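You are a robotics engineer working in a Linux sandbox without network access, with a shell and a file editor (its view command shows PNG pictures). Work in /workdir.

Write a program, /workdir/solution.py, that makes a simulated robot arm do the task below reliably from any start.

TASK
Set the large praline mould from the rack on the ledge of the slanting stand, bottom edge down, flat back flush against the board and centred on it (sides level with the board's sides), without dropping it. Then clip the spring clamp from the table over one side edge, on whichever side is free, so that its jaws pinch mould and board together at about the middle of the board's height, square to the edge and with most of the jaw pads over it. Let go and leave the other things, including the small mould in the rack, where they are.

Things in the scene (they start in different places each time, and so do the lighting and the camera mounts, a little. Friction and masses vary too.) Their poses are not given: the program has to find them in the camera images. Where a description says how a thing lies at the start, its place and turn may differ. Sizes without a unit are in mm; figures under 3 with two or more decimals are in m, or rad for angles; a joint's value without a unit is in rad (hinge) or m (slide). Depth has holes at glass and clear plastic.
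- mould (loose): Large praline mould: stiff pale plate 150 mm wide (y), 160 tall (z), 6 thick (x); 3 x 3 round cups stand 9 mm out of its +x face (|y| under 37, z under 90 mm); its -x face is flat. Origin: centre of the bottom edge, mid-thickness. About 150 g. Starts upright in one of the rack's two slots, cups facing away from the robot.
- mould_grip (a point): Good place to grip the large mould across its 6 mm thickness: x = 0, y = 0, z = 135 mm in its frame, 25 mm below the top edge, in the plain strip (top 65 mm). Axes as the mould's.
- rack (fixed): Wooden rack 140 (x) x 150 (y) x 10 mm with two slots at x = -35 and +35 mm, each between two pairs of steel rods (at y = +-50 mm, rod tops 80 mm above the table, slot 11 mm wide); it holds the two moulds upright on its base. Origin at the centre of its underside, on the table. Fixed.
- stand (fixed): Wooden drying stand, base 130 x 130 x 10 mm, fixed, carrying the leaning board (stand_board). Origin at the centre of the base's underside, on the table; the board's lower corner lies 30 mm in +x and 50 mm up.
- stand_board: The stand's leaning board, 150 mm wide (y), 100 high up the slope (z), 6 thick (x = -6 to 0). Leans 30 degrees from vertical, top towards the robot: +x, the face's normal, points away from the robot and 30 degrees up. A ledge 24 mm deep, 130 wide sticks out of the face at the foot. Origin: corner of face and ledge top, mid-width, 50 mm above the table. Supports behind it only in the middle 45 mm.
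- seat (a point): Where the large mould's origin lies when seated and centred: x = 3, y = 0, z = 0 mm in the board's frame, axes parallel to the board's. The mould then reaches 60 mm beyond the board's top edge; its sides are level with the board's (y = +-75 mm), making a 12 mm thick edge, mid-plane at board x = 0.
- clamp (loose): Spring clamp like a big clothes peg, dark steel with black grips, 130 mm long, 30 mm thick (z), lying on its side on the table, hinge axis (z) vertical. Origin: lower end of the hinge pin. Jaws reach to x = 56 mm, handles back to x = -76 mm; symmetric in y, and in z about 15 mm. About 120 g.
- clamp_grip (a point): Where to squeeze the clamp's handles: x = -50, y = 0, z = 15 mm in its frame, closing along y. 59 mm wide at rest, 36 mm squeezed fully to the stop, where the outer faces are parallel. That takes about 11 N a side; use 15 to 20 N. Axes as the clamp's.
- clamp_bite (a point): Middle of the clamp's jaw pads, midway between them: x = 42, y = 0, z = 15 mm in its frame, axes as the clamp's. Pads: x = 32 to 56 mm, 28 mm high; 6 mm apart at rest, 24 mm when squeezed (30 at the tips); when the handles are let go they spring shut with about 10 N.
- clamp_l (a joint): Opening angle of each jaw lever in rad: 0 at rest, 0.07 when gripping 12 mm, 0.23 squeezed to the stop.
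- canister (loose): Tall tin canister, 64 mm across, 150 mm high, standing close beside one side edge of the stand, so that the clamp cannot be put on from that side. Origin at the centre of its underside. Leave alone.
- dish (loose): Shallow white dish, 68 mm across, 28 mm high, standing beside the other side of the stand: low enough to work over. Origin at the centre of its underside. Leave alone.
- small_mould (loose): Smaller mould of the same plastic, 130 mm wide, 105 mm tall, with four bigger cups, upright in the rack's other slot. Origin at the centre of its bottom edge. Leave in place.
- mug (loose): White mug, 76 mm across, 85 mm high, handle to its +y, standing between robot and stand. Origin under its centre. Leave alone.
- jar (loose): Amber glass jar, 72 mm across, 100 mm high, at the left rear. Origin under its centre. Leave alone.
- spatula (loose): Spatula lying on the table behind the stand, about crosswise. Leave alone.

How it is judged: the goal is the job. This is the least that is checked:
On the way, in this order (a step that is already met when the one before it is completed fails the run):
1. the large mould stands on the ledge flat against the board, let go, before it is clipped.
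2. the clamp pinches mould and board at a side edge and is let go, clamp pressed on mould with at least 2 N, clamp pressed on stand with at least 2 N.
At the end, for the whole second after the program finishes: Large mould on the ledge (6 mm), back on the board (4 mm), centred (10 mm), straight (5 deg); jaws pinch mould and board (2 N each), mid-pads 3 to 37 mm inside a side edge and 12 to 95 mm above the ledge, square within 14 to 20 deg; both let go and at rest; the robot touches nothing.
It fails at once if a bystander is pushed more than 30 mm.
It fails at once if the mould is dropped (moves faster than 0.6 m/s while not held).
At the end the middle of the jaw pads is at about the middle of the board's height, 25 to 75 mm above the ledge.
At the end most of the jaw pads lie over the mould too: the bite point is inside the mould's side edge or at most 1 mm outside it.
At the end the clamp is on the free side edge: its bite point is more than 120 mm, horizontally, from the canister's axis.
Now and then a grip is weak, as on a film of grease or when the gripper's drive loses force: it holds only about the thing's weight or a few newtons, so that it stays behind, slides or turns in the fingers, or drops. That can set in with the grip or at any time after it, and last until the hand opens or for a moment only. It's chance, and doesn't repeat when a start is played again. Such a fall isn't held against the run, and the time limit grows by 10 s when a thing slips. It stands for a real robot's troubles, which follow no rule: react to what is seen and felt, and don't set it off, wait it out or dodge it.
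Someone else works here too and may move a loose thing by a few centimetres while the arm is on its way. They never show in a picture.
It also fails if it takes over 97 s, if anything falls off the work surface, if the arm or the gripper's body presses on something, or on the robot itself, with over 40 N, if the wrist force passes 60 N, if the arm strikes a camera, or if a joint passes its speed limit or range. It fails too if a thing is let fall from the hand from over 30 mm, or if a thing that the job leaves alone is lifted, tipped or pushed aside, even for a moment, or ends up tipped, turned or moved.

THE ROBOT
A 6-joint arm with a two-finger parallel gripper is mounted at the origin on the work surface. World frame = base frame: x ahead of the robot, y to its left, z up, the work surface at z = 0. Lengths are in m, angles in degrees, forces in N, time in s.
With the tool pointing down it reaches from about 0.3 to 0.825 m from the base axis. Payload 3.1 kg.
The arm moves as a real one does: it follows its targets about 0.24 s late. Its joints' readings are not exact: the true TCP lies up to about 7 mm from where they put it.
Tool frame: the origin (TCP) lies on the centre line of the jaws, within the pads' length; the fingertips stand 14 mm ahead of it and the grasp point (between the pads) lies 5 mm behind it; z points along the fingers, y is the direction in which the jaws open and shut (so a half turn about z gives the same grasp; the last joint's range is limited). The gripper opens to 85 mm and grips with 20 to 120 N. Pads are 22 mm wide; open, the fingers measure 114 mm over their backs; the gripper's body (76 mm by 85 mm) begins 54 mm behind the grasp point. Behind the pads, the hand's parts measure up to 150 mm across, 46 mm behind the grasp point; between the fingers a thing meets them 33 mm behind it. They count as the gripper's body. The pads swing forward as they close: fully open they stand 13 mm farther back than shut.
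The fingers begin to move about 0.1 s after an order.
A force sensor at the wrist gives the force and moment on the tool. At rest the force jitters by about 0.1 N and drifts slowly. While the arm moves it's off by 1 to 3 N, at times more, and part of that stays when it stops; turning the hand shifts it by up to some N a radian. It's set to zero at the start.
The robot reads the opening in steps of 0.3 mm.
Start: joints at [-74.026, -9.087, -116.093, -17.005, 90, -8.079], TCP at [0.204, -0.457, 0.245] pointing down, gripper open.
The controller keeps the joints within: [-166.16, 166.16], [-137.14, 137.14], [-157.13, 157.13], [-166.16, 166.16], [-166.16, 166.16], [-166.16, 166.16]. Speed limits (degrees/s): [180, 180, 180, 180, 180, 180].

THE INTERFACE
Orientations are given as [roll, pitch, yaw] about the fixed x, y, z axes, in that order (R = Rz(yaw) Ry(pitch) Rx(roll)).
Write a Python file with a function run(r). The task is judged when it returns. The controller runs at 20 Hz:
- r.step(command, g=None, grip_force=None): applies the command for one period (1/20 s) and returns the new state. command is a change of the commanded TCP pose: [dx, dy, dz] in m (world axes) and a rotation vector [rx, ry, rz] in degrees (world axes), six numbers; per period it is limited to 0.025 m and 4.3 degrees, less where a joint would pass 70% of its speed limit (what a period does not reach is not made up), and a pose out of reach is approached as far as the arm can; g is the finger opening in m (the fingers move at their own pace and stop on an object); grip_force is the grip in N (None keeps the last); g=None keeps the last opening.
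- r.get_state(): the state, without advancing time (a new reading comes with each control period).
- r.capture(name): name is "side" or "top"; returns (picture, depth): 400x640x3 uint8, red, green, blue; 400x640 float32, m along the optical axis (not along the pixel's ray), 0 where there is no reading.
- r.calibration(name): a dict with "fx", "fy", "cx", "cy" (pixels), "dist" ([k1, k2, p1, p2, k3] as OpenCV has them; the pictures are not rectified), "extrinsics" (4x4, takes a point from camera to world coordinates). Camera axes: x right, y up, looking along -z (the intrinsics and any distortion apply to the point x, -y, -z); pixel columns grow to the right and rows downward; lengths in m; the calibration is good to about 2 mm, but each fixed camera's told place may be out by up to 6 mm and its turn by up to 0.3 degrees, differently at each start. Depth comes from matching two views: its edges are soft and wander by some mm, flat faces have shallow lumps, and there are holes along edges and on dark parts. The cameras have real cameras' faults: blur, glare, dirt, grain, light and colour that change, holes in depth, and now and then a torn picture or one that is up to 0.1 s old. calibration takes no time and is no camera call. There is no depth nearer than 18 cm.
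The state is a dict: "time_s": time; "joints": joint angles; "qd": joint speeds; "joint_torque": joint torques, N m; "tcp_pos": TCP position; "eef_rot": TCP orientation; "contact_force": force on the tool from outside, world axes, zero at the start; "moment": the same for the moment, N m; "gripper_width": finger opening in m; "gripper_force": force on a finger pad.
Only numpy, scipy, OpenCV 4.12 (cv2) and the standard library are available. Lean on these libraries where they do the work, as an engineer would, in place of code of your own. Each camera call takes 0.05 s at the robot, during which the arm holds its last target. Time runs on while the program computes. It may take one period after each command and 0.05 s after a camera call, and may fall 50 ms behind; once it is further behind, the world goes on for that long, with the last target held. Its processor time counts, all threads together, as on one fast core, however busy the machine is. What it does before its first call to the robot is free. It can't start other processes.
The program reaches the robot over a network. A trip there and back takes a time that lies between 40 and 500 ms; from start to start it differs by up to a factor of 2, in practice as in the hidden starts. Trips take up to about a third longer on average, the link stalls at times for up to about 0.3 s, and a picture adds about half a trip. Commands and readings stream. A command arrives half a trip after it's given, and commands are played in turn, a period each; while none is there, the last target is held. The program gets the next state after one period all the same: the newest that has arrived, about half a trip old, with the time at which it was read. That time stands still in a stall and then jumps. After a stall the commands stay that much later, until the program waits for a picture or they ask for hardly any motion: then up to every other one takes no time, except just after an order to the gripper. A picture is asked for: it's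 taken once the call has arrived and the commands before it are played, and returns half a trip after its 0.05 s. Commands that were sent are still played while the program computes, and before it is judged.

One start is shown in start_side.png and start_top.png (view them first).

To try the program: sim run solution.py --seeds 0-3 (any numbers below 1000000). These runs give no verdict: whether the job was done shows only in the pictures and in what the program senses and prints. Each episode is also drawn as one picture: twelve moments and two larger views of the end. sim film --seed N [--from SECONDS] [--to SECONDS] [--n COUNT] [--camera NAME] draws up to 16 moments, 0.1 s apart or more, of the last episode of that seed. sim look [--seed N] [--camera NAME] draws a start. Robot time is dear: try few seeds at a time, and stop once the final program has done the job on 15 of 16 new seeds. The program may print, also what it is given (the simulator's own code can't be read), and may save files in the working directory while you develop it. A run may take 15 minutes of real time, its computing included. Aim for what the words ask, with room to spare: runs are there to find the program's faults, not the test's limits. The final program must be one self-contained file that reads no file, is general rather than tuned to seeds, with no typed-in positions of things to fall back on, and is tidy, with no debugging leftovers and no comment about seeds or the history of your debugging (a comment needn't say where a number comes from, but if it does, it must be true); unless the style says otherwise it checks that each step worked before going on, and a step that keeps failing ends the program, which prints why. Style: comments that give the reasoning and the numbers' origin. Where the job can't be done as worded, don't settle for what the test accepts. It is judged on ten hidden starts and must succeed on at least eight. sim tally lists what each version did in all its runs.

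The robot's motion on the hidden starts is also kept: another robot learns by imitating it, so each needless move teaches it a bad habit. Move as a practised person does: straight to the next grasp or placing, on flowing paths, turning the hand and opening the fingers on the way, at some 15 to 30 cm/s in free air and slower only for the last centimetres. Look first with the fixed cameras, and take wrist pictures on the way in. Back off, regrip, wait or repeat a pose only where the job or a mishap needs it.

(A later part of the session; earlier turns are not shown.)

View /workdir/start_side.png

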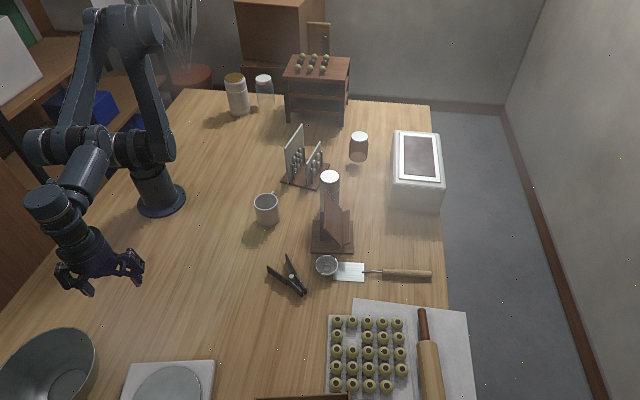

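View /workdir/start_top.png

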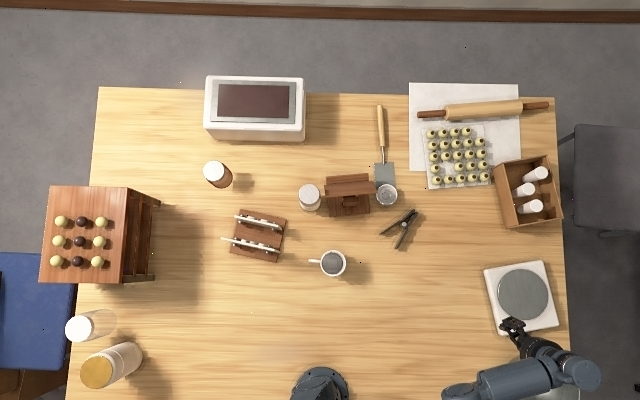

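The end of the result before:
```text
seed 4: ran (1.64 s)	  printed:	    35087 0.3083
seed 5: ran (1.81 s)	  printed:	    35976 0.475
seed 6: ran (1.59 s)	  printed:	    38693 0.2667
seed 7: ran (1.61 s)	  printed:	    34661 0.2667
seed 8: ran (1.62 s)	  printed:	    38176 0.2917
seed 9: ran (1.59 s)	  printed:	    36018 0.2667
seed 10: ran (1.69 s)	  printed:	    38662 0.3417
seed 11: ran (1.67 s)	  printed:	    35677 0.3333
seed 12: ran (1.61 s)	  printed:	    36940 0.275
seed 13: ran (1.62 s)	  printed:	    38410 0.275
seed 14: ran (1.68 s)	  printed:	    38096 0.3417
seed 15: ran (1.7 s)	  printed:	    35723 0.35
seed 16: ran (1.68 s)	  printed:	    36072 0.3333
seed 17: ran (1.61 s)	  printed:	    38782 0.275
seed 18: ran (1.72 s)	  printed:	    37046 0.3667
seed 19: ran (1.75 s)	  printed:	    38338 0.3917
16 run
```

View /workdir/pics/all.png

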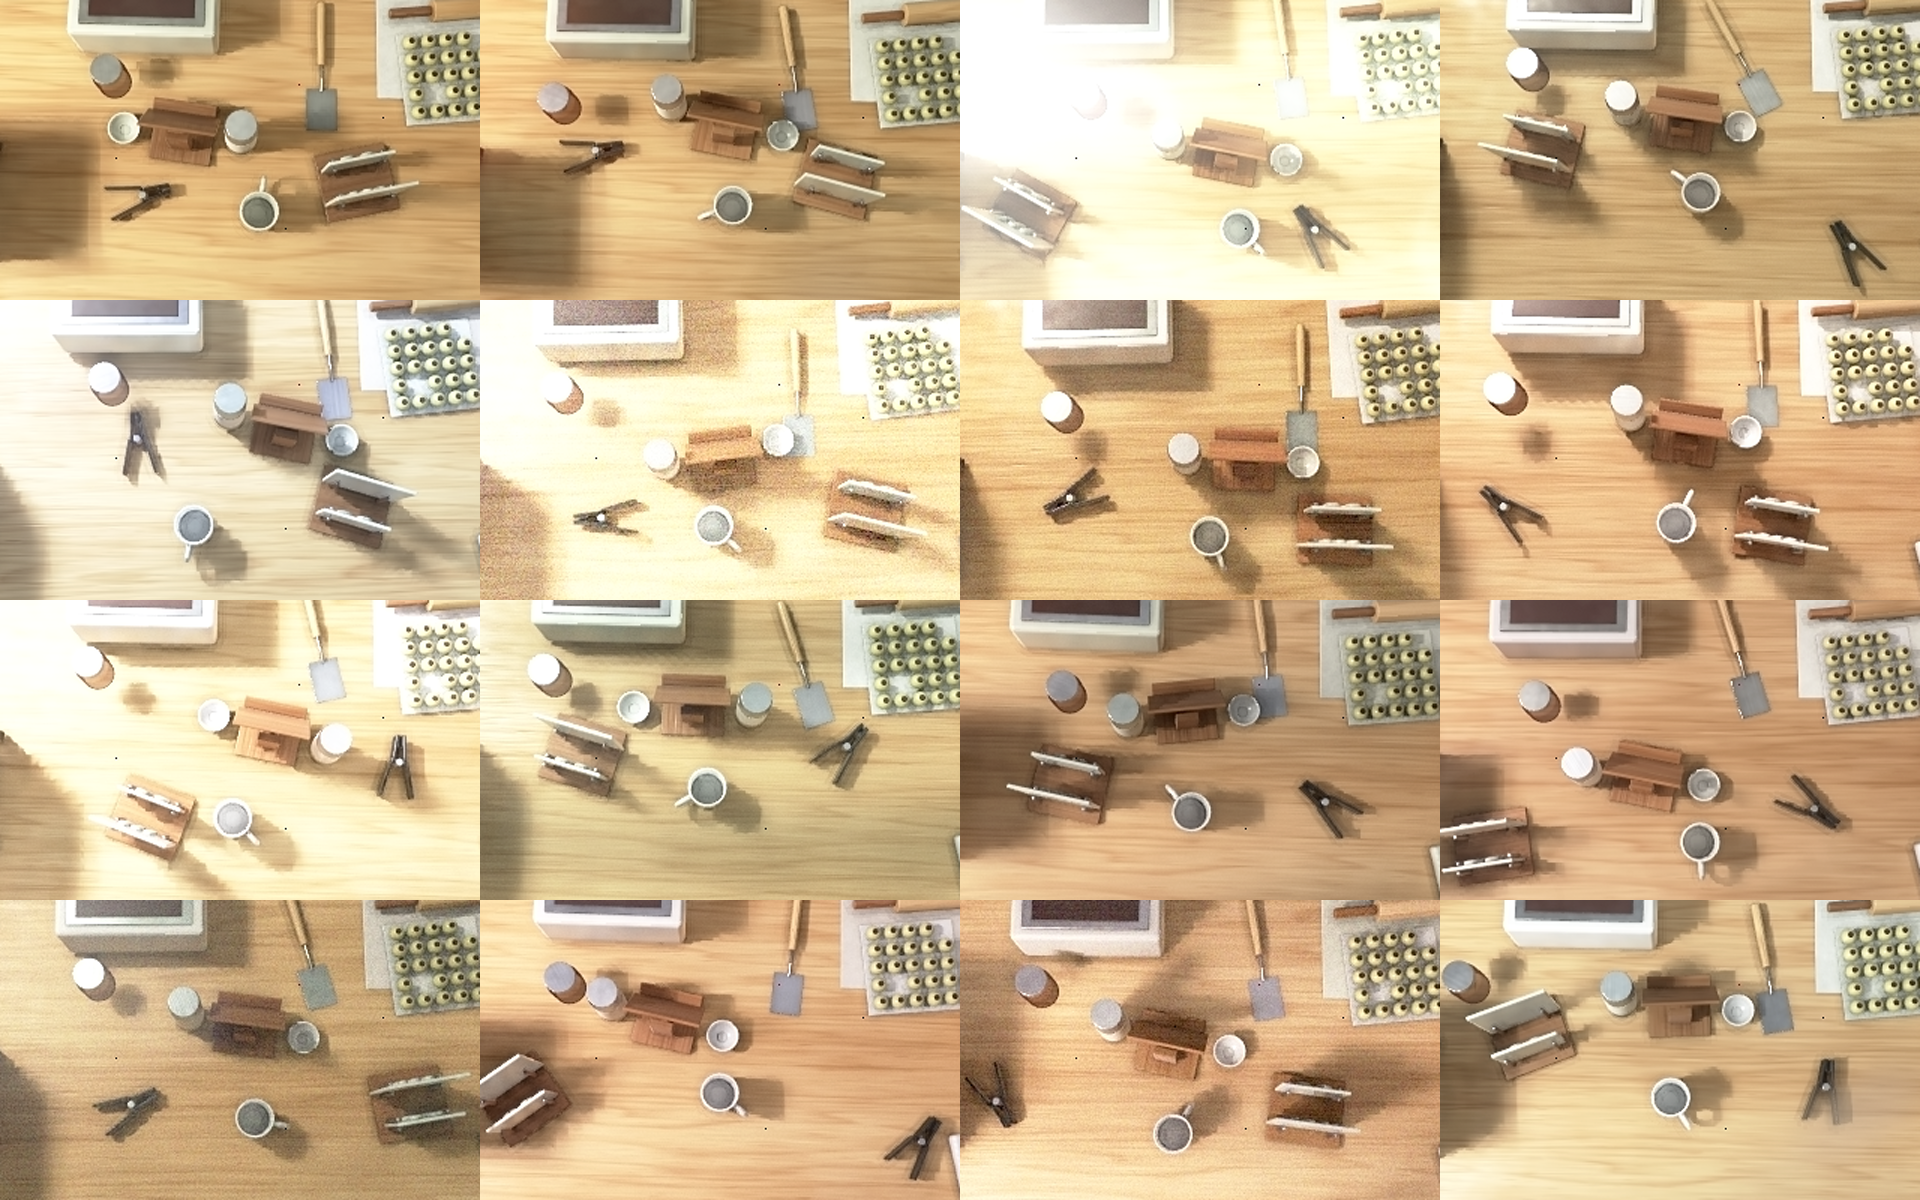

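```bash
cd /workdir; cat > p0.py <<'E'
import cv2, numpy as np, pickle, glob, time
from scipy.spatial.transform import Rotation as Rot
class Cam:
    def __init__(s,c):
        s.K=np.array([[c['fx'],0,c['cx']],[0,c['fy'],c['cy']],[0,0,1]]); s.dist=np.array(c['dist'],float)
        s.T=np.array(c['extrinsics'])@np.diag([1,-1,-1,1])
        v,u=np.mgrid[:400,:640]
        p=cv2.undistortPoints(np.stack([u,v],-1).reshape(-1,1,2).astype(np.float32),s.K,s.dist).reshape(400,640,2)
        s.rays=np.dstack([p,np.ones((400,640),np.float32)])
    def cloud(s,d):
        r=s.rays@s.T[:3,:3].T; o=s.T[:3,3]
        dt=-o[2]/np.minimum(r[...,2],-1e-3); P=o+r*dt[...,None]
        m=(d>0)&(P[...,0]>.2)&(P[...,0]<.8)&(abs(P[...,1])<.5)&(abs(d-dt)<.04)
        A=s.rays[m][::7]; b=(1/dt[m]-1/d[m])[::7]; k=np.ones(len(b),bool)
        for i in range(4):
            c=np.linalg.lstsq(A[k],b[k],rcond=None)[0]; e=abs(A@c-b); k=e<3*np.median(e)
        s.c=c
        d2=d/(1+d*(s.rays@c))
        return (o+r*d2[...,None])[d>0]
    def proj(s,P):
        q=(P.reshape(-1,3)-s.T[:3,3])@s.T[:3,:3]
        return cv2.projectPoints(q,np.zeros(3),np.zeros(3),s.K,s.dist)[0].reshape(P.shape[:-1]+(2,))
def hmap(P):
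    i=np.round((P[:,0]-.15)/.003).astype(int); j=np.round((P[:,1]+.6)/.003).astype(int)
    k=(i>=0)&(i<230)&(j>=0)&(j<400)
    H=np.full((230,400),-1,np.float32); np.maximum.at(H,(i[k],j[k]),P[k,2]); return H
if __name__=='__main__':
    o=[]
    for f in sorted(glob.glob('data/c_*.pkl'))[:6]:
        d=pickle.load(open(f,'rb')); row=[]
        for n in ('top','side'):
            c=Cam(d[n+'_cal']); H=hmap(c.cloud(d[n][0][1])); print(n,c.c*1e3)
            h=cv2.applyColorMap(np.clip((H+.02)/.2*255,0,255).astype(np.uint8),cv2.COLORMAP_TURBO);h[H<-.5]=0;row.append(h[::-1,::-1])
        o.append(np.hstack(row))
    cv2.imwrite('pics/h.png',cv2.resize(np.hstack([np.vstack(o[:3]),np.vstack(o[3:])]),None,fx=1.25,fy=1.25))
E
python3 p0.py
```

View /workdir/pics/h.png

View /workdir/pics/look_1.png

```text
top [-0.98365566  4.38473117 -2.7958483 ]
side [-5.23429711 -3.81756918 -3.38336839]
top [-1.04748761  1.90430682  2.69601699]
side [-2.6304395   2.35622015 -0.33309102]
top [-0.68534017 -2.16175918 -0.96642499]
side [-3.31087489 -1.49877546 -1.9862822 ]
top [ 1.0059724  -1.9199758  -4.02163783]
side [-1.52569341 -1.02532569 -0.13911563]
top [-0.5238957   2.15006737  0.23788183]
side [-6.7596489   1.17957092 -1.09168988]
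top [-0.86392934  1.28292537 -1.84328853]
side [-2.13494902  5.41797046  1.110765  ]
```

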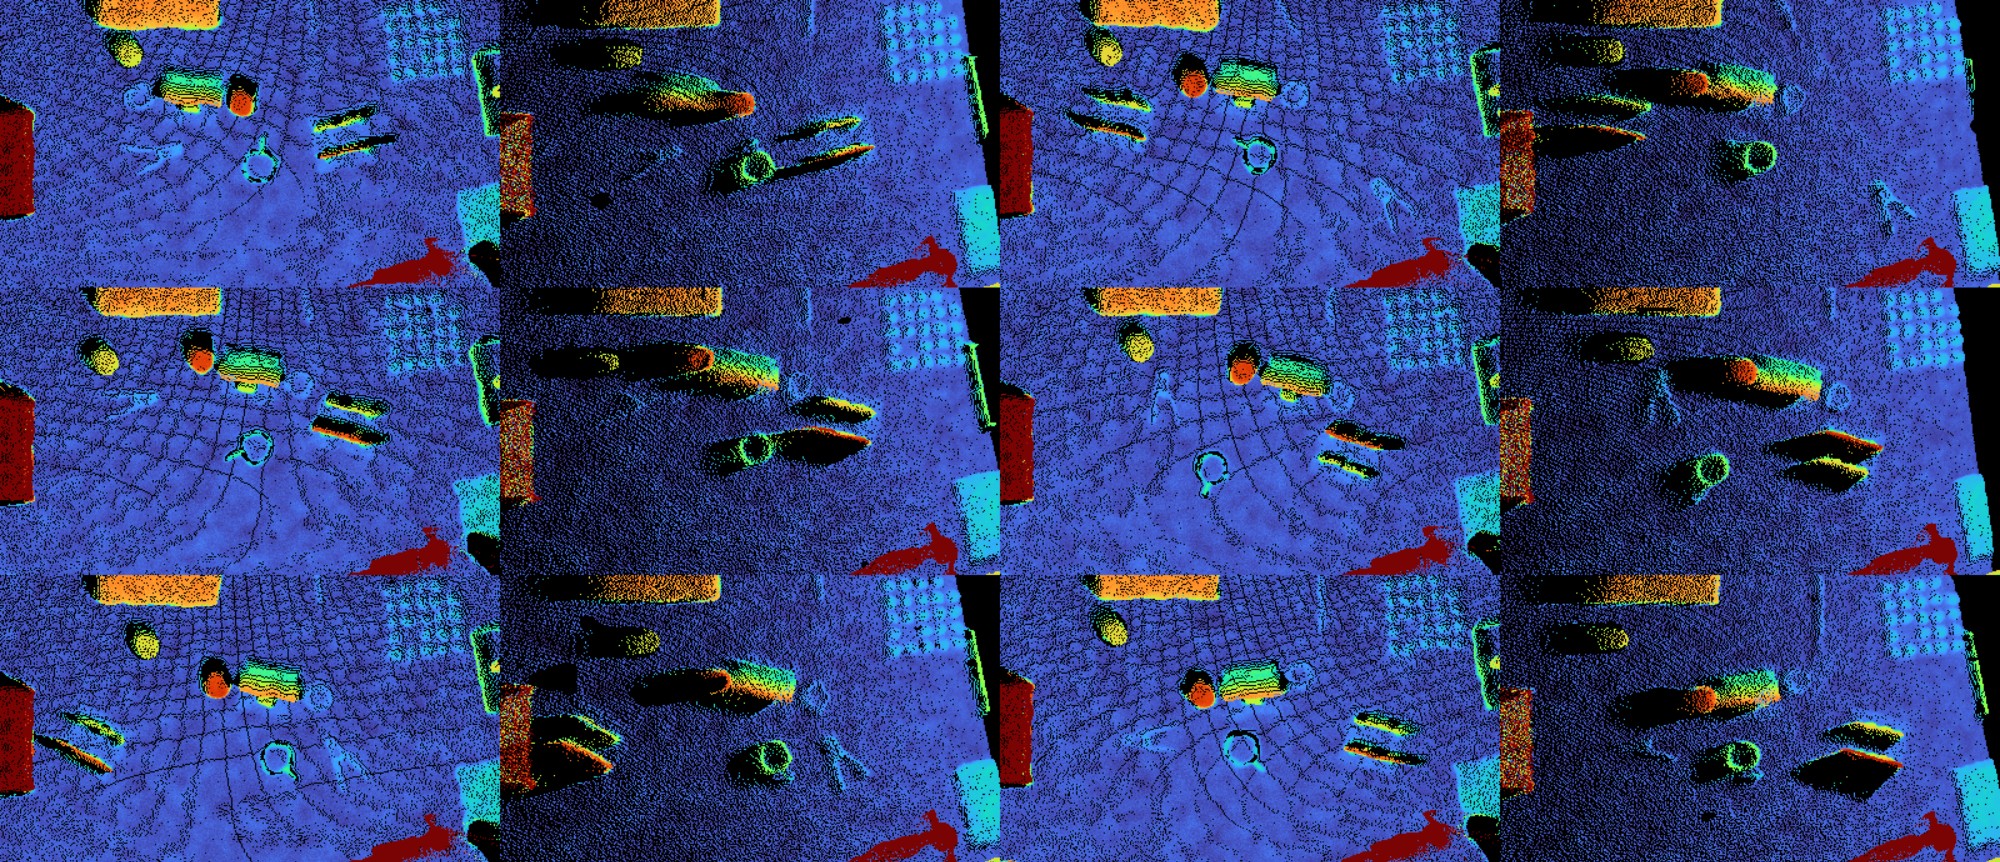

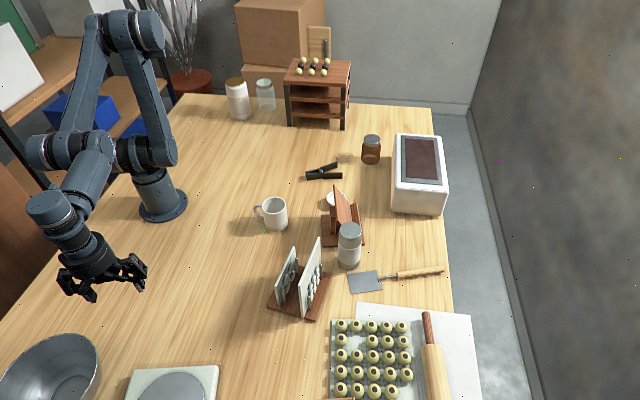

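```bash
cd /workdir; cat > vis.py <<'E'
import itertools

import cv2
import numpy as np
from scipy import ndimage
from scipy.optimize import least_squares, minimize
from scipy.spatial.transform import Rotation

cv2.setNumThreads(1)
MM = 1e-3
DEG = np.pi / 180

# ---------------------------------------------------------------- poses


def pose(xyz=(0, 0, 0), rotvec=(0, 0, 0)):
    """4x4 pose from a position and a rotation vector in rad."""
    T = np.eye(4)
    T[:3, :3] = cv2.Rodrigues(np.asarray(rotvec, float))[0]
    T[:3, 3] = xyz
    return T


def shift(x=0, y=0, z=0):
    """Pure translation, given in mm."""
    return pose(np.array([x, y, z]) * MM)


def on_table(x, y, yaw):
    return pose((x, y, 0), (0, 0, yaw))


def inv(T):
    return np.linalg.inv(T)


def apply(T, points):
    return points @ T[:3, :3].T + T[:3, 3]


def twist(T):
    """Position and rotation vector of a pose as six numbers; undoes pose()."""
    return np.r_[T[:3, 3], Rotation.from_matrix(T[:3, :3]).as_rotvec()]


def nudged(T, d):
    """T moved by the six numbers d, in its own axes."""
    return T @ pose(d[:3], d[3:])


# ---------------------------------------------------------------- shapes


class Shape:
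    """A thing as a union of boxes, with its edges cut into short pieces for matching."""

    def __init__(self, boxes, piece=16 * MM):
        self.boxes = boxes
        mids, spans, faces = [], [], []
        for frame, lo, hi in boxes:
            for along in range(3):
                a, b = (along + 1) % 3, (along + 2) % 3
                length = hi[along] - lo[along]
                if length < 12 * MM:
                    continue
                n = max(1, round(length / piece))
                for sa, sb, i in itertools.product((-1, 1), (-1, 1), range(n)):
                    p = np.empty(3)
                    p[along] = lo[along] + (i + 0.5) * length / n
                    p[a] = hi[a] if sa > 0 else lo[a]
                    p[b] = hi[b] if sb > 0 else lo[b]
                    mids.append(apply(frame, p))
                    spans.append(frame[:3, along] * length / n)
                    faces.append([sa * frame[:3, a], sb * frame[:3, b]])
        self.mids, self.spans, self.faces = map(np.array, (mids, spans, faces))

    def hides(self, points, eye):
        """Which points the shape hides from the eye (both in its frame): ray-slab test."""
        hidden = np.zeros(len(points), bool)
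        for frame, lo, hi in self.boxes:
            back = inv(frame)
            p = apply(back, points)
            ray = apply(back, eye) - p + 1e-12
            t0, t1 = (lo + 0.2 * MM - p) / ray, (hi - 0.2 * MM - p) / ray
            leave = np.maximum(t0, t1).min(1)
            hidden |= (np.minimum(t0, t1).max(1) < leave) & (leave > 0)
        return hidden


def box(x, y, z, frame=np.eye(4)):
    """A box from its extents in mm."""
    lo, hi = np.sort([x, y, z], axis=1).T * MM
    return frame, lo, hi


def clamp_shape(opening):
    """Two straight levers that are parallel when squeezed to the stop at 0.23 rad."""
    return Shape([box((-76, 52), (s * 12.5, s * 18), (0, 30), pose(rotvec=(0, 0, s * (opening - 0.23))))
                  for s in (-1, 1)])


BOARD = pose((30 * MM, 0, 50 * MM), (0, -30 * DEG, 0))  # in the stand's frame
STAND = Shape([box((-65, 65), (-65, 65), (0, 10)),
               box((-6, 0), (-75, 75), (0, 100), BOARD),
               box((0, 24), (-65, 65), (-6, 0), BOARD)])
MOULD = Shape([box((-3, 3), (-75, 75), (0, 160))])
RACK = Shape([box((-70, 70), (-75, 75), (0, 10))])
CLAMP = clamp_shape(0)

# ---------------------------------------------------------------- cameras

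CELL = 4 * MM
MAP_X = np.arange(0.16, 0.80, CELL)
MAP_Y = np.arange(-0.60, 0.60, CELL)
MAP_XY = np.stack(np.meshgrid(MAP_X, MAP_Y, indexing="ij"), -1)


class Camera:
    def __init__(self, name, cal):
        self.name = name
        self.K = np.array([[cal["fx"], 0, cal["cx"]], [0, cal["fy"], cal["cy"]], [0, 0, 1]])
        self.dist = np.array(cal["dist"], float)
        self.pose = np.array(cal["extrinsics"]) @ np.diag([1, -1, -1, 1])  # OpenCV's axes
        pixels = np.indices((640, 400), np.float32).T.reshape(-1, 1, 2)
        flat = cv2.undistortPoints(pixels, self.K, self.dist).reshape(400, 640, 2)
        self.rays = np.dstack([flat, np.ones((400, 640), np.float32)])

    def project(self, points, cam_pose=None):
        """Pixels and depths of world points."""
        q = apply(inv(self.pose if cam_pose is None else cam_pose), points)
        x, y = q[..., 0] / q[..., 2], q[..., 1] / q[..., 2]
        k1, k2, p1, p2, k3 = self.dist
        r2 = x * x + y * y
        radial = 1 + r2 * (k1 + r2 * (k2 + r2 * k3))
        u = x * radial + 2 * p1 * x * y + p2 * (r2 + 2 * x * x)
        v = y * radial + 2 * p2 * x * y + p1 * (r2 + 2 * y * y)
        return np.stack([u, v], -1) * self.K.diagonal()[:2] + self.K[:2, 2], q[..., 2]


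def sample(image, pixels):
    """Bilinear image values at an (n, m, 2) array of pixels."""
    return cv2.remap(image, pixels.astype(np.float32), None, cv2.INTER_LINEAR,
                     borderMode=cv2.BORDER_REPLICATE)


class View:
    """One picture with its depth."""

    def __init__(self, camera, picture, depth):
        self.camera, self.depth = camera, depth
        # In log colours an edge is as strong in a shadow as in full light.
        self.colour = np.log(picture.astype(np.float32) + 25)

    def cloud(self):
        """World points, with the depth's bias and tilt taken out so that the table is at z = 0."""
        cam, have = self.camera, self.depth > 0
        rays, depth, eye = cam.rays[have], self.depth[have], cam.pose[:3, 3]
        world = rays @ cam.pose[:3, :3].T.astype(np.float32)
        few = slice(None, None, 23)
        rough = eye + world[few] * depth[few, None]
        table = (abs(rough - (0.5, 0, 0)) < (0.3, 0.5, 0.03)).all(1)
        A, error = rays[few][table], (-world[few, 2] / eye[2] - 1 / depth[few])[table]
        keep = np.ones(len(A), bool)
        for _ in range(4):
            plane = np.linalg.lstsq(A[keep], error[keep], rcond=None)[0]
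            miss = abs(A @ plane - error)
            keep = miss < 3 * np.median(miss)
        return eye + world * (depth / (1 + depth * (rays @ plane)))[:, None]


def height_map(points):
    """Highest point over each cell of the table; small holes are filled, others are 0."""
    i, j = np.round((points[:, :2] - MAP_XY[0, 0]) / CELL).astype(int).T
    inside = (i >= 0) & (i < len(MAP_X)) & (j >= 0) & (j < len(MAP_Y))
    heights = np.full(MAP_XY.shape[:2], -1, np.float32)
    np.maximum.at(heights, (i[inside], j[inside]), points[inside, 2].astype(np.float32))
    heights = np.where(heights > -1, heights, cv2.dilate(heights, np.ones((3, 3))))
    return np.where(heights > -1, heights, 0)


# ---------------------------------------------------------------- rough search


def search(image, template, radius, yaws, allowed=None):
    """Best normalised correlation of a turned template(x_mm, y_mm) with a map of the table."""
    n = round(radius / CELL)
    gx, gy = np.mgrid[-n:n + 1, -n:n + 1] * CELL / MM
    padded = cv2.copyMakeBorder(image.astype(np.float32), n, n, n, n, cv2.BORDER_CONSTANT)
    best = (-1, None)
    for yaw in yaws:
        c, s = np.cos(yaw), np.sin(yaw)
        patch = template(c * gx + s * gy, c * gy - s * gx).astype(np.float32)
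        score = cv2.matchTemplate(padded, cv2.GaussianBlur(patch, (0, 0), 0.8), cv2.TM_CCOEFF_NORMED)
        if allowed is not None:
            score[~allowed] = -1
        at = np.unravel_index(score.argmax(), score.shape)
        if score[at] > best[0]:
            best = (score[at], on_table(*MAP_XY[at], yaw))
    return best


def near(T, radius):
    return np.linalg.norm(MAP_XY - T[:2, 3], axis=-1) < radius


def stand_heights(x, y):
    board = (abs(y) < 75) & (x > -25) & (x < 30)
    ledge = (abs(y) < 65) & (x >= 30) & (x < 53)
    post = (abs(y) < 22) & (x > -45) & (x <= -25)
    return np.select([board, ledge, post, np.maximum(abs(x), abs(y)) < 65],
                     [np.minimum(50 + (30 - x) * 1.73, 135), 58, 100, 10])


def clamp_outline(x, y):
    return (abs(abs(y) - 15.5 + 0.234 * x) < 4) & (x > -74) & (x < 56) | (np.hypot(x, y) < 10)


def find_stand(heights):
    return search(np.where(heights < 0.2, heights, 0), stand_heights, 0.072, np.arange(-45, 46, 5) * DEG)


def find_canister(heights, stand):
    lid = abs(heights - 0.15) < 0.012
    return search(lid, lambda x, y: np.hypot(x, y) < 32, 0.04, [0], near(stand, 0.2))


def find_mould(heights, stand, canister):
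    """The large mould's top edge, 170 mm up: nothing else so tall is long and thin."""
    tall = (heights > 0.13) & (heights < 0.19) & ~near(stand, 0.09) & ~near(canister, 0.045)
    return search(tall, lambda x, y: (abs(x) < 6) & (abs(y) < 72), 0.088, np.arange(-60, 61, 4) * DEG)


def find_clamp(top, heights, allowed=None):
    """A V that is both raised a little and darker than the table round it."""
    pixels, _ = top.camera.project(np.dstack([MAP_XY, np.full(heights.shape, 0.02)]))
    grey = sample(top.colour, pixels).mean(2)
    dark = cv2.morphologyEx(grey, cv2.MORPH_BLACKHAT, np.ones((11, 11)))
    tall = ndimage.maximum_filter(heights, 5) > 0.05
    cue = (np.clip(dark / 0.5, 0, 1) + np.clip(heights / 0.02, 0, 1)) * ~tall
    return search(cue, lambda x, y: clamp_outline(x + 10, y), 0.072, np.arange(0, 360, 10) * DEG, allowed)


# ---------------------------------------------------------------- edge fitting


class Edges:
    """The edge pieces of a posed shape that one view shows, and the contrast across each."""

    STEP = 0.5  # pixels between samples across an edge

    def __init__(self, view, shape, T, reach, others=()):
        self.camera = cam = view.camera
        eye = cam.pose[:3, 3]
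        points = apply(T, shape.mids)
        seen = np.ones(len(points), bool)
        for other, place in [(shape, T), *others]:
            back = inv(place)
            seen &= ~other.hides(apply(back, points), apply(back, eye))
        pixels, depth = cam.project(points)
        span = cam.project(points + shape.spans @ T[:3, :3].T)[0] - pixels
        length = np.linalg.norm(span, axis=1)
        # Whatever else stands in front, such as the arm, shows as a much nearer depth.
        u, v = np.clip(np.round(pixels), 0, (639, 399)).astype(int).T
        nearest = cv2.erode(np.where(view.depth > 0, view.depth, 9), np.ones((3, 3)))[v, u]
        seen &= (nearest > depth - 0.06) & (length > 1.5)
        self.points, self.pixels = shape.mids[seen], pixels[seen]
        span = span[seen]
        self.normals = span[:, ::-1] * (1, -1) / length[seen, None]
        self.offsets = np.arange(-reach, reach + 0.01, self.STEP)
        self.contrast = np.zeros((len(span), len(self.offsets)))
        if len(span):
            across = np.arange(-reach - self.STEP, reach + 0.01 + self.STEP, self.STEP)
            line = self.pixels[:, None] + across[:, None] * self.normals[:, None]
            profile = np.mean([sample(view.colour, line + f * span[:, None])
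                               for f in (-0.4, -0.2, 0, 0.2, 0.4)], 0)
            slope = np.linalg.norm(profile[:, 2:] - profile[:, :-2], axis=2)
            # Saturating, so that many fair edges outvote a few glaring ones.
            self.contrast = slope / (slope + 0.25)

    def moved(self, T, cam_pose=None):
        """How far each piece moves across itself, in pixels, if the shape is at T."""
        pixels = self.camera.project(apply(T, self.points), cam_pose)[0]
        return ((pixels - self.pixels) * self.normals).sum(1)

    def peaks(self):
        """Sub-pixel offset of the likeliest contrast peak of each piece, and its weight."""
        c, rows = self.contrast, np.arange(len(self.contrast))
        mid = c[:, 1:-1]
        worth = mid * ((mid >= c[:, :-2]) & (mid > c[:, 2:])) * np.exp(-0.5 * self.offsets[1:-1] ** 2)
        k = worth.argmax(1) + 1
        before, at, after = c[rows, k - 1], c[rows, k], c[rows, k + 1]
        fraction = np.clip(0.5 * (before - after) / np.minimum(before - 2 * at + after, -1e-6), -1, 1)
        return self.offsets[k] + fraction * self.STEP, at * (worth.max(1) > 0)


def align(views, shape, T, spread, others=(), reach=7):
    """Pose near T that lays the shape's edges on the most contrast; also the mean contrast.

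    spread: the six standard deviations of T's error in its own axes, 0 for what is known.
    The search is by the cross-entropy method, since the two edges of a 6 mm plate lie only
    2 pixels apart and a local fit would often take one for the other.
    """
    spread = np.asarray(spread, float)
    steps = np.diag(spread)[spread > 0]
    edges = [Edges(view, shape, T, reach, others) for view in views]
    contrast = np.vstack([e.contrast for e in edges]).astype(np.float32)
    if len(contrast) < 6:
        return T, 0.0
    gain = np.array([np.concatenate([e.moved(nudged(T, 0.1 * s)) for e in edges]) * 10 for s in steps])
    rows = np.arange(len(contrast), dtype=np.float32)
    rng = np.random.default_rng(0)
    mean, cov = np.zeros(len(steps)), np.eye(len(steps))
    for count in (1500, 600, 400, 300, 200, 200, 200):
        trials = rng.multivariate_normal(mean, cov, count)
        columns = ((trials @ gain + reach) / Edges.STEP).astype(np.float32)
        total = cv2.remap(contrast, columns, np.tile(rows, (count, 1)), cv2.INTER_LINEAR).sum(1)
        elite = np.argsort(0.25 * (trials ** 2).sum(1) - total)[:20]
        mean, cov = trials[elite[:5]].mean(0), np.cov(trials[elite].T) + 1e-4 * np.eye(len(steps))
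    return nudged(T, mean @ steps), total[elite[0]] / len(rows)


def flat(xy, yaw):
    """Spread of a thing that stands on the table, from mm and degrees."""
    return np.array([xy * MM, xy * MM, 0, 0, 0, yaw * DEG])
E
cat > t1.py <<'E'
from vis import *
import pickle,glob,time,sys
def crop(view,pic,items,centre,R=36,S=6):
    c=view.camera.project(centre)[0]; x0,y0=int(c[0]-R),int(c[1]-R)
    im=cv2.resize(cv2.getRectSubPix(pic,(2*R,2*R),(x0+R-.5,y0+R-.5))[...,::-1],None,fx=S,fy=S,interpolation=cv2.INTER_CUBIC)
    for sh,T in items:
        e=Edges(view,sh,T,2,[i for i in items if i[0] is not sh])
        for p in e.pixels:
            q=((p-(x0,y0)+.5)*S-.5).round().astype(int); cv2.circle(im,tuple(map(int,q)),1,(0,255,0),-1)
    return im
if __name__=='__main__':
  out=[]
  for f in sorted(glob.glob('data/c*.pkl')):
    d=pickle.load(open(f,'rb'))
    vs=[View(Camera(n,d[n+'_cal']),*d[n][0]) for n in ('top','side')]
    t=time.process_time()
    cl=[v.cloud() for v in vs]; Ht=height_map(cl[0]); H=height_map(np.vstack(cl))
    s1,S=find_stand(Ht); s2,C=find_canister(Ht,S); s3,M=find_mould(H,S,C); s4,K=find_clamp(vs[0],Ht)
    M=M@shift(z=10); K=K@shift(x=10)
    t1=time.process_time()-t
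    row=[];txt=''
    for sh,T in ((STAND,S),(MOULD,M),(CLAMP,K)):
        for v,n in zip(vs,('top','side')):
            T2,q=align([v],sh,T,flat(6,3)); T2,q=align([v],sh,T2,flat(2,1))
            tw=twist(inv(T)@T2); txt+=' | %5.1f %5.1f %4.1f q%.2f'%(tw[0]*1e3,tw[1]*1e3,tw[5]/DEG,q)
            row.append(crop(v,d[n][0][0],[(sh,T2)],apply(T2,sh.mids.mean(0)),*((27,6) if sh is CLAMP else (40,4))) [:320,:320])
    print(f[5:12],'%.2f %.2f %.2f %.2f t%.2f %.2f'%(s1,s2,s3,s4,t1,time.process_time()-t-t1),txt,(inv(S)@C)[:2,3].round(3))
    out.append(np.hstack(row))
  for i in range(4): cv2.imwrite('pics/f%d.png'%i,np.vstack(out[i*5:i*5+5]))
E
OMP_NUM_THREADS=1 python3 t1.py
```

View /workdir/pics/f0.png

```text
c0_868. 0.91 0.91 0.83 1.00 t0.17 0.07  |  -6.1  -0.3  1.3 q0.52 |  -2.2 -15.9  1.5 q0.59 |  -2.9  10.2 -0.9 q0.56 |   5.6  -4.8 -1.5 q0.64 |   0.8   0.1 -0.1 q0.19 |  -8.6   0.7 -1.5 q0.39 [ 0.003 -0.122]
c1_869. 0.94 0.85 0.86 0.96 t0.15 0.06  |  -7.9  -3.2  2.2 q0.53 |  -4.5  -2.3  1.8 q0.55 |  -1.4  -3.0  1.5 q0.64 |   0.3  -2.8  2.0 q0.64 |  -2.6   2.4 -1.0 q0.15 |   5.2   2.6 -0.1 q0.28 [0.004 0.112]
c2_865. 0.95 0.85 0.84 0.73 t0.14 0.06  |  -3.7  -2.5 -0.6 q0.47 |  -6.6  -1.6  0.5 q0.62 |   0.0   4.5  0.0 q0.64 |   0.6   4.3  0.7 q0.59 |  -6.4  -1.9  3.6 q0.44 | -21.7  -1.4  1.2 q0.70 [-0.005  0.121]
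c3_866. 0.94 0.87 0.79 1.00 t0.14 0.07  |  -7.7   1.2  1.7 q0.52 | -12.9  -2.2  3.1 q0.62 |   2.6   1.3  1.2 q0.62 |  -2.9   3.0  1.7 q0.59 |  -3.4   7.8  0.7 q0.19 |  -7.2  -1.3  0.9 q0.20 [-0.014 -0.12 ]
c_34661 1.00 0.16 0.74 0.80 t0.15 0.07  |  -6.0  -0.6 -1.4 q0.22 |  -9.9  -1.2  1.0 q0.25 |   1.6   2.9  0.5 q0.63 |  -0.3   1.9  1.0 q0.65 |   6.4  -6.3 -0.1 q0.48 |  -5.9  -3.9 -2.0 q0.59 [0.139 0.127]
c_35087 0.93 0.85 0.83 1.00 t0.13 0.06  |  -6.7   0.8 -0.9 q0.49 |  -4.3  -2.3 -0.2 q0.52 |  -3.3   8.7  1.5 q0.61 |   0.1   4.3  2.2 q0.66 |   0.0   0.0  0.0 q0.00 |  -2.9   2.9 -1.0 q0.39 [0.015 0.12 ]
c_35677 0.95 0.84 0.67 0.81 t0.13 0.06  |  -5.8   1.5 -1.7 q0.40 |   1.0   5.2 -1.4 q0.56 |   1.3  -7.5 -4.8 q0.38 |  -1.3   3.3 -5.2 q0.62 |  -0.1   0.9  3.4 q0.32 | -17.4  -1.5  4.0 q0.65 [-0.018  0.123]
c_35723 0.92 0.90 0.75 0.79 t0.14 0.07  |  -6.0   1.2  2.8 q0.45 |  -6.7  -0.2  1.4 q0.43 |  -0.2  -2.5  0.2 q0.58 |  -4.0  -4.5  0.1 q0.58 |  -9.1   3.7  0.0 q0.47 | -22.9   1.3  1.5 q0.68 [-0.014  0.124]
c_35976 0.94 0.89 0.84 0.76 t0.15 0.07  |  -8.5   4.6  2.4 q0.53 |  -8.8   6.3  2.8 q0.52 |  -1.0   4.4 -1.2 q0.59 |  -0.0   2.2 -0.3 q0.55 |  -6.4  -2.0 -2.1 q0.39 | -19.0   4.0 -5.0 q0.75 [-0.005  0.127]
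c_36018 0.94 0.85 0.85 0.81 t0.14 0.07  |  -5.5   3.3  1.0 q0.42 | -16.3   4.7  0.9 q0.48 |   5.8   4.4  1.3 q0.49 |  -1.5   3.5  2.2 q0.55 |  -1.8   6.2  3.0 q0.44 | -14.9  10.3  0.4 q0.65 [-0.009  0.125]
c_36072 0.95 0.84 0.83 1.00 t0.13 0.07  |  -6.5  -3.1 -4.2 q0.40 |  -2.9  -1.9 -3.8 q0.54 |  -4.9   0.0 -2.6 q0.60 |   0.8   4.1 -2.7 q0.46 |   2.9   0.8 -0.1 q0.21 |  -1.8  -6.1 -0.3 q0.38 [-0.008  0.12 ]
c_36940 0.95 0.88 0.78 0.81 t0.16 0.08  |  -8.7   2.3 -2.4 q0.49 | -13.8   2.2 -2.3 q0.56 |   5.4   1.9 -1.2 q0.60 |   0.8   2.3 -0.9 q0.62 |  -2.2   2.2 -1.5 q0.47 | -24.3   5.6 -0.4 q0.67 [0.017 0.122]
c_37046 0.94 0.85 0.75 0.93 t0.14 0.06  |  -8.4   0.8 -0.8 q0.47 | -10.9   5.3  0.4 q0.40 |  -1.9  -0.9 -2.8 q0.35 |  -0.2   0.3 -3.4 q0.59 |  -0.8   3.5  0.0 q0.16 |   0.3  -1.5  1.4 q0.19 [-0.024 -0.118]
c_38096 0.91 0.84 0.83 1.00 t0.13 0.06  | -12.1   1.4 -0.7 q0.45 |  -9.3  -7.0 -0.7 q0.44 |  -1.6  -1.1 -3.4 q0.49 |   2.8 -10.8 -3.5 q0.58 |   1.0   0.5  0.3 q0.19 |  -2.6   5.7  0.1 q0.33 [-0.028 -0.12 ]
c_38176 0.97 0.15 0.68 1.00 t0.13 0.05  |   6.0   7.8  2.5 q0.26 |   1.5   0.4 -0.7 q0.19 |  -3.0  -1.7 -2.7 q0.71 |  -2.0 -12.5 -3.4 q0.52 |  -0.0  -0.0 -0.0 q0.11 |  -1.5  11.2 -3.0 q0.26 [-0.165  0.064]
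c_38338 0.96 0.88 0.65 0.81 t0.13 0.06  |  -2.3   1.1 -0.9 q0.47 |  -2.0  -7.0 -0.3 q0.59 |  -1.1  -6.4 -3.4 q0.61 |  -4.8  -0.8 -3.7 q0.72 | -14.3  -6.7 -5.2 q0.49 | -17.6  -2.3 -6.0 q0.68 [-0.022  0.122]
c_38410 0.95 0.85 0.78 1.00 t0.13 0.06  |  -5.6   1.9  1.4 q0.43 | -12.8   0.3  2.0 q0.49 |   8.1   6.8  2.2 q0.52 |  -0.7   9.9  1.4 q0.55 |   0.0   0.0  0.0 q0.00 |   2.4  -9.2 -1.8 q0.36 [-0.01   0.124]
c_38662 0.95 0.87 0.67 0.96 t0.12 0.05  |  -4.0  -4.0  3.0 q0.46 |  -7.8   5.2  3.0 q0.35 |  -2.8 -13.7  5.4 q0.67 |   0.6   4.5  5.9 q0.54 |   0.0   0.0  0.0 q0.00 |   0.0   0.0  0.0 q0.00 [-0.014  0.112]
c_38693 0.95 0.82 0.79 1.00 t0.15 0.06  |  -6.2  -3.8  2.6 q0.48 |  -1.1   0.3  3.8 q0.57 |   3.0   3.0 -2.0 q0.56 |  -0.3   3.9 -2.7 q0.60 |   0.0   0.0  0.0 q0.00 |  -9.1   0.8 -5.0 q0.42 [-0.006  0.114]
c_38782 0.94 0.82 0.75 0.80 t0.14 0.06  |  -4.8  -2.2 -1.6 q0.46 |  -0.6  -9.0 -1.3 q0.51 |  -3.8  -5.3 -1.6 q0.60 |  -3.9 -10.2 -1.7 q0.61 |   4.2   3.3 -0.6 q0.25 |  -2.2  -1.7  0.3 q0.33 [0.01 0.12]
```

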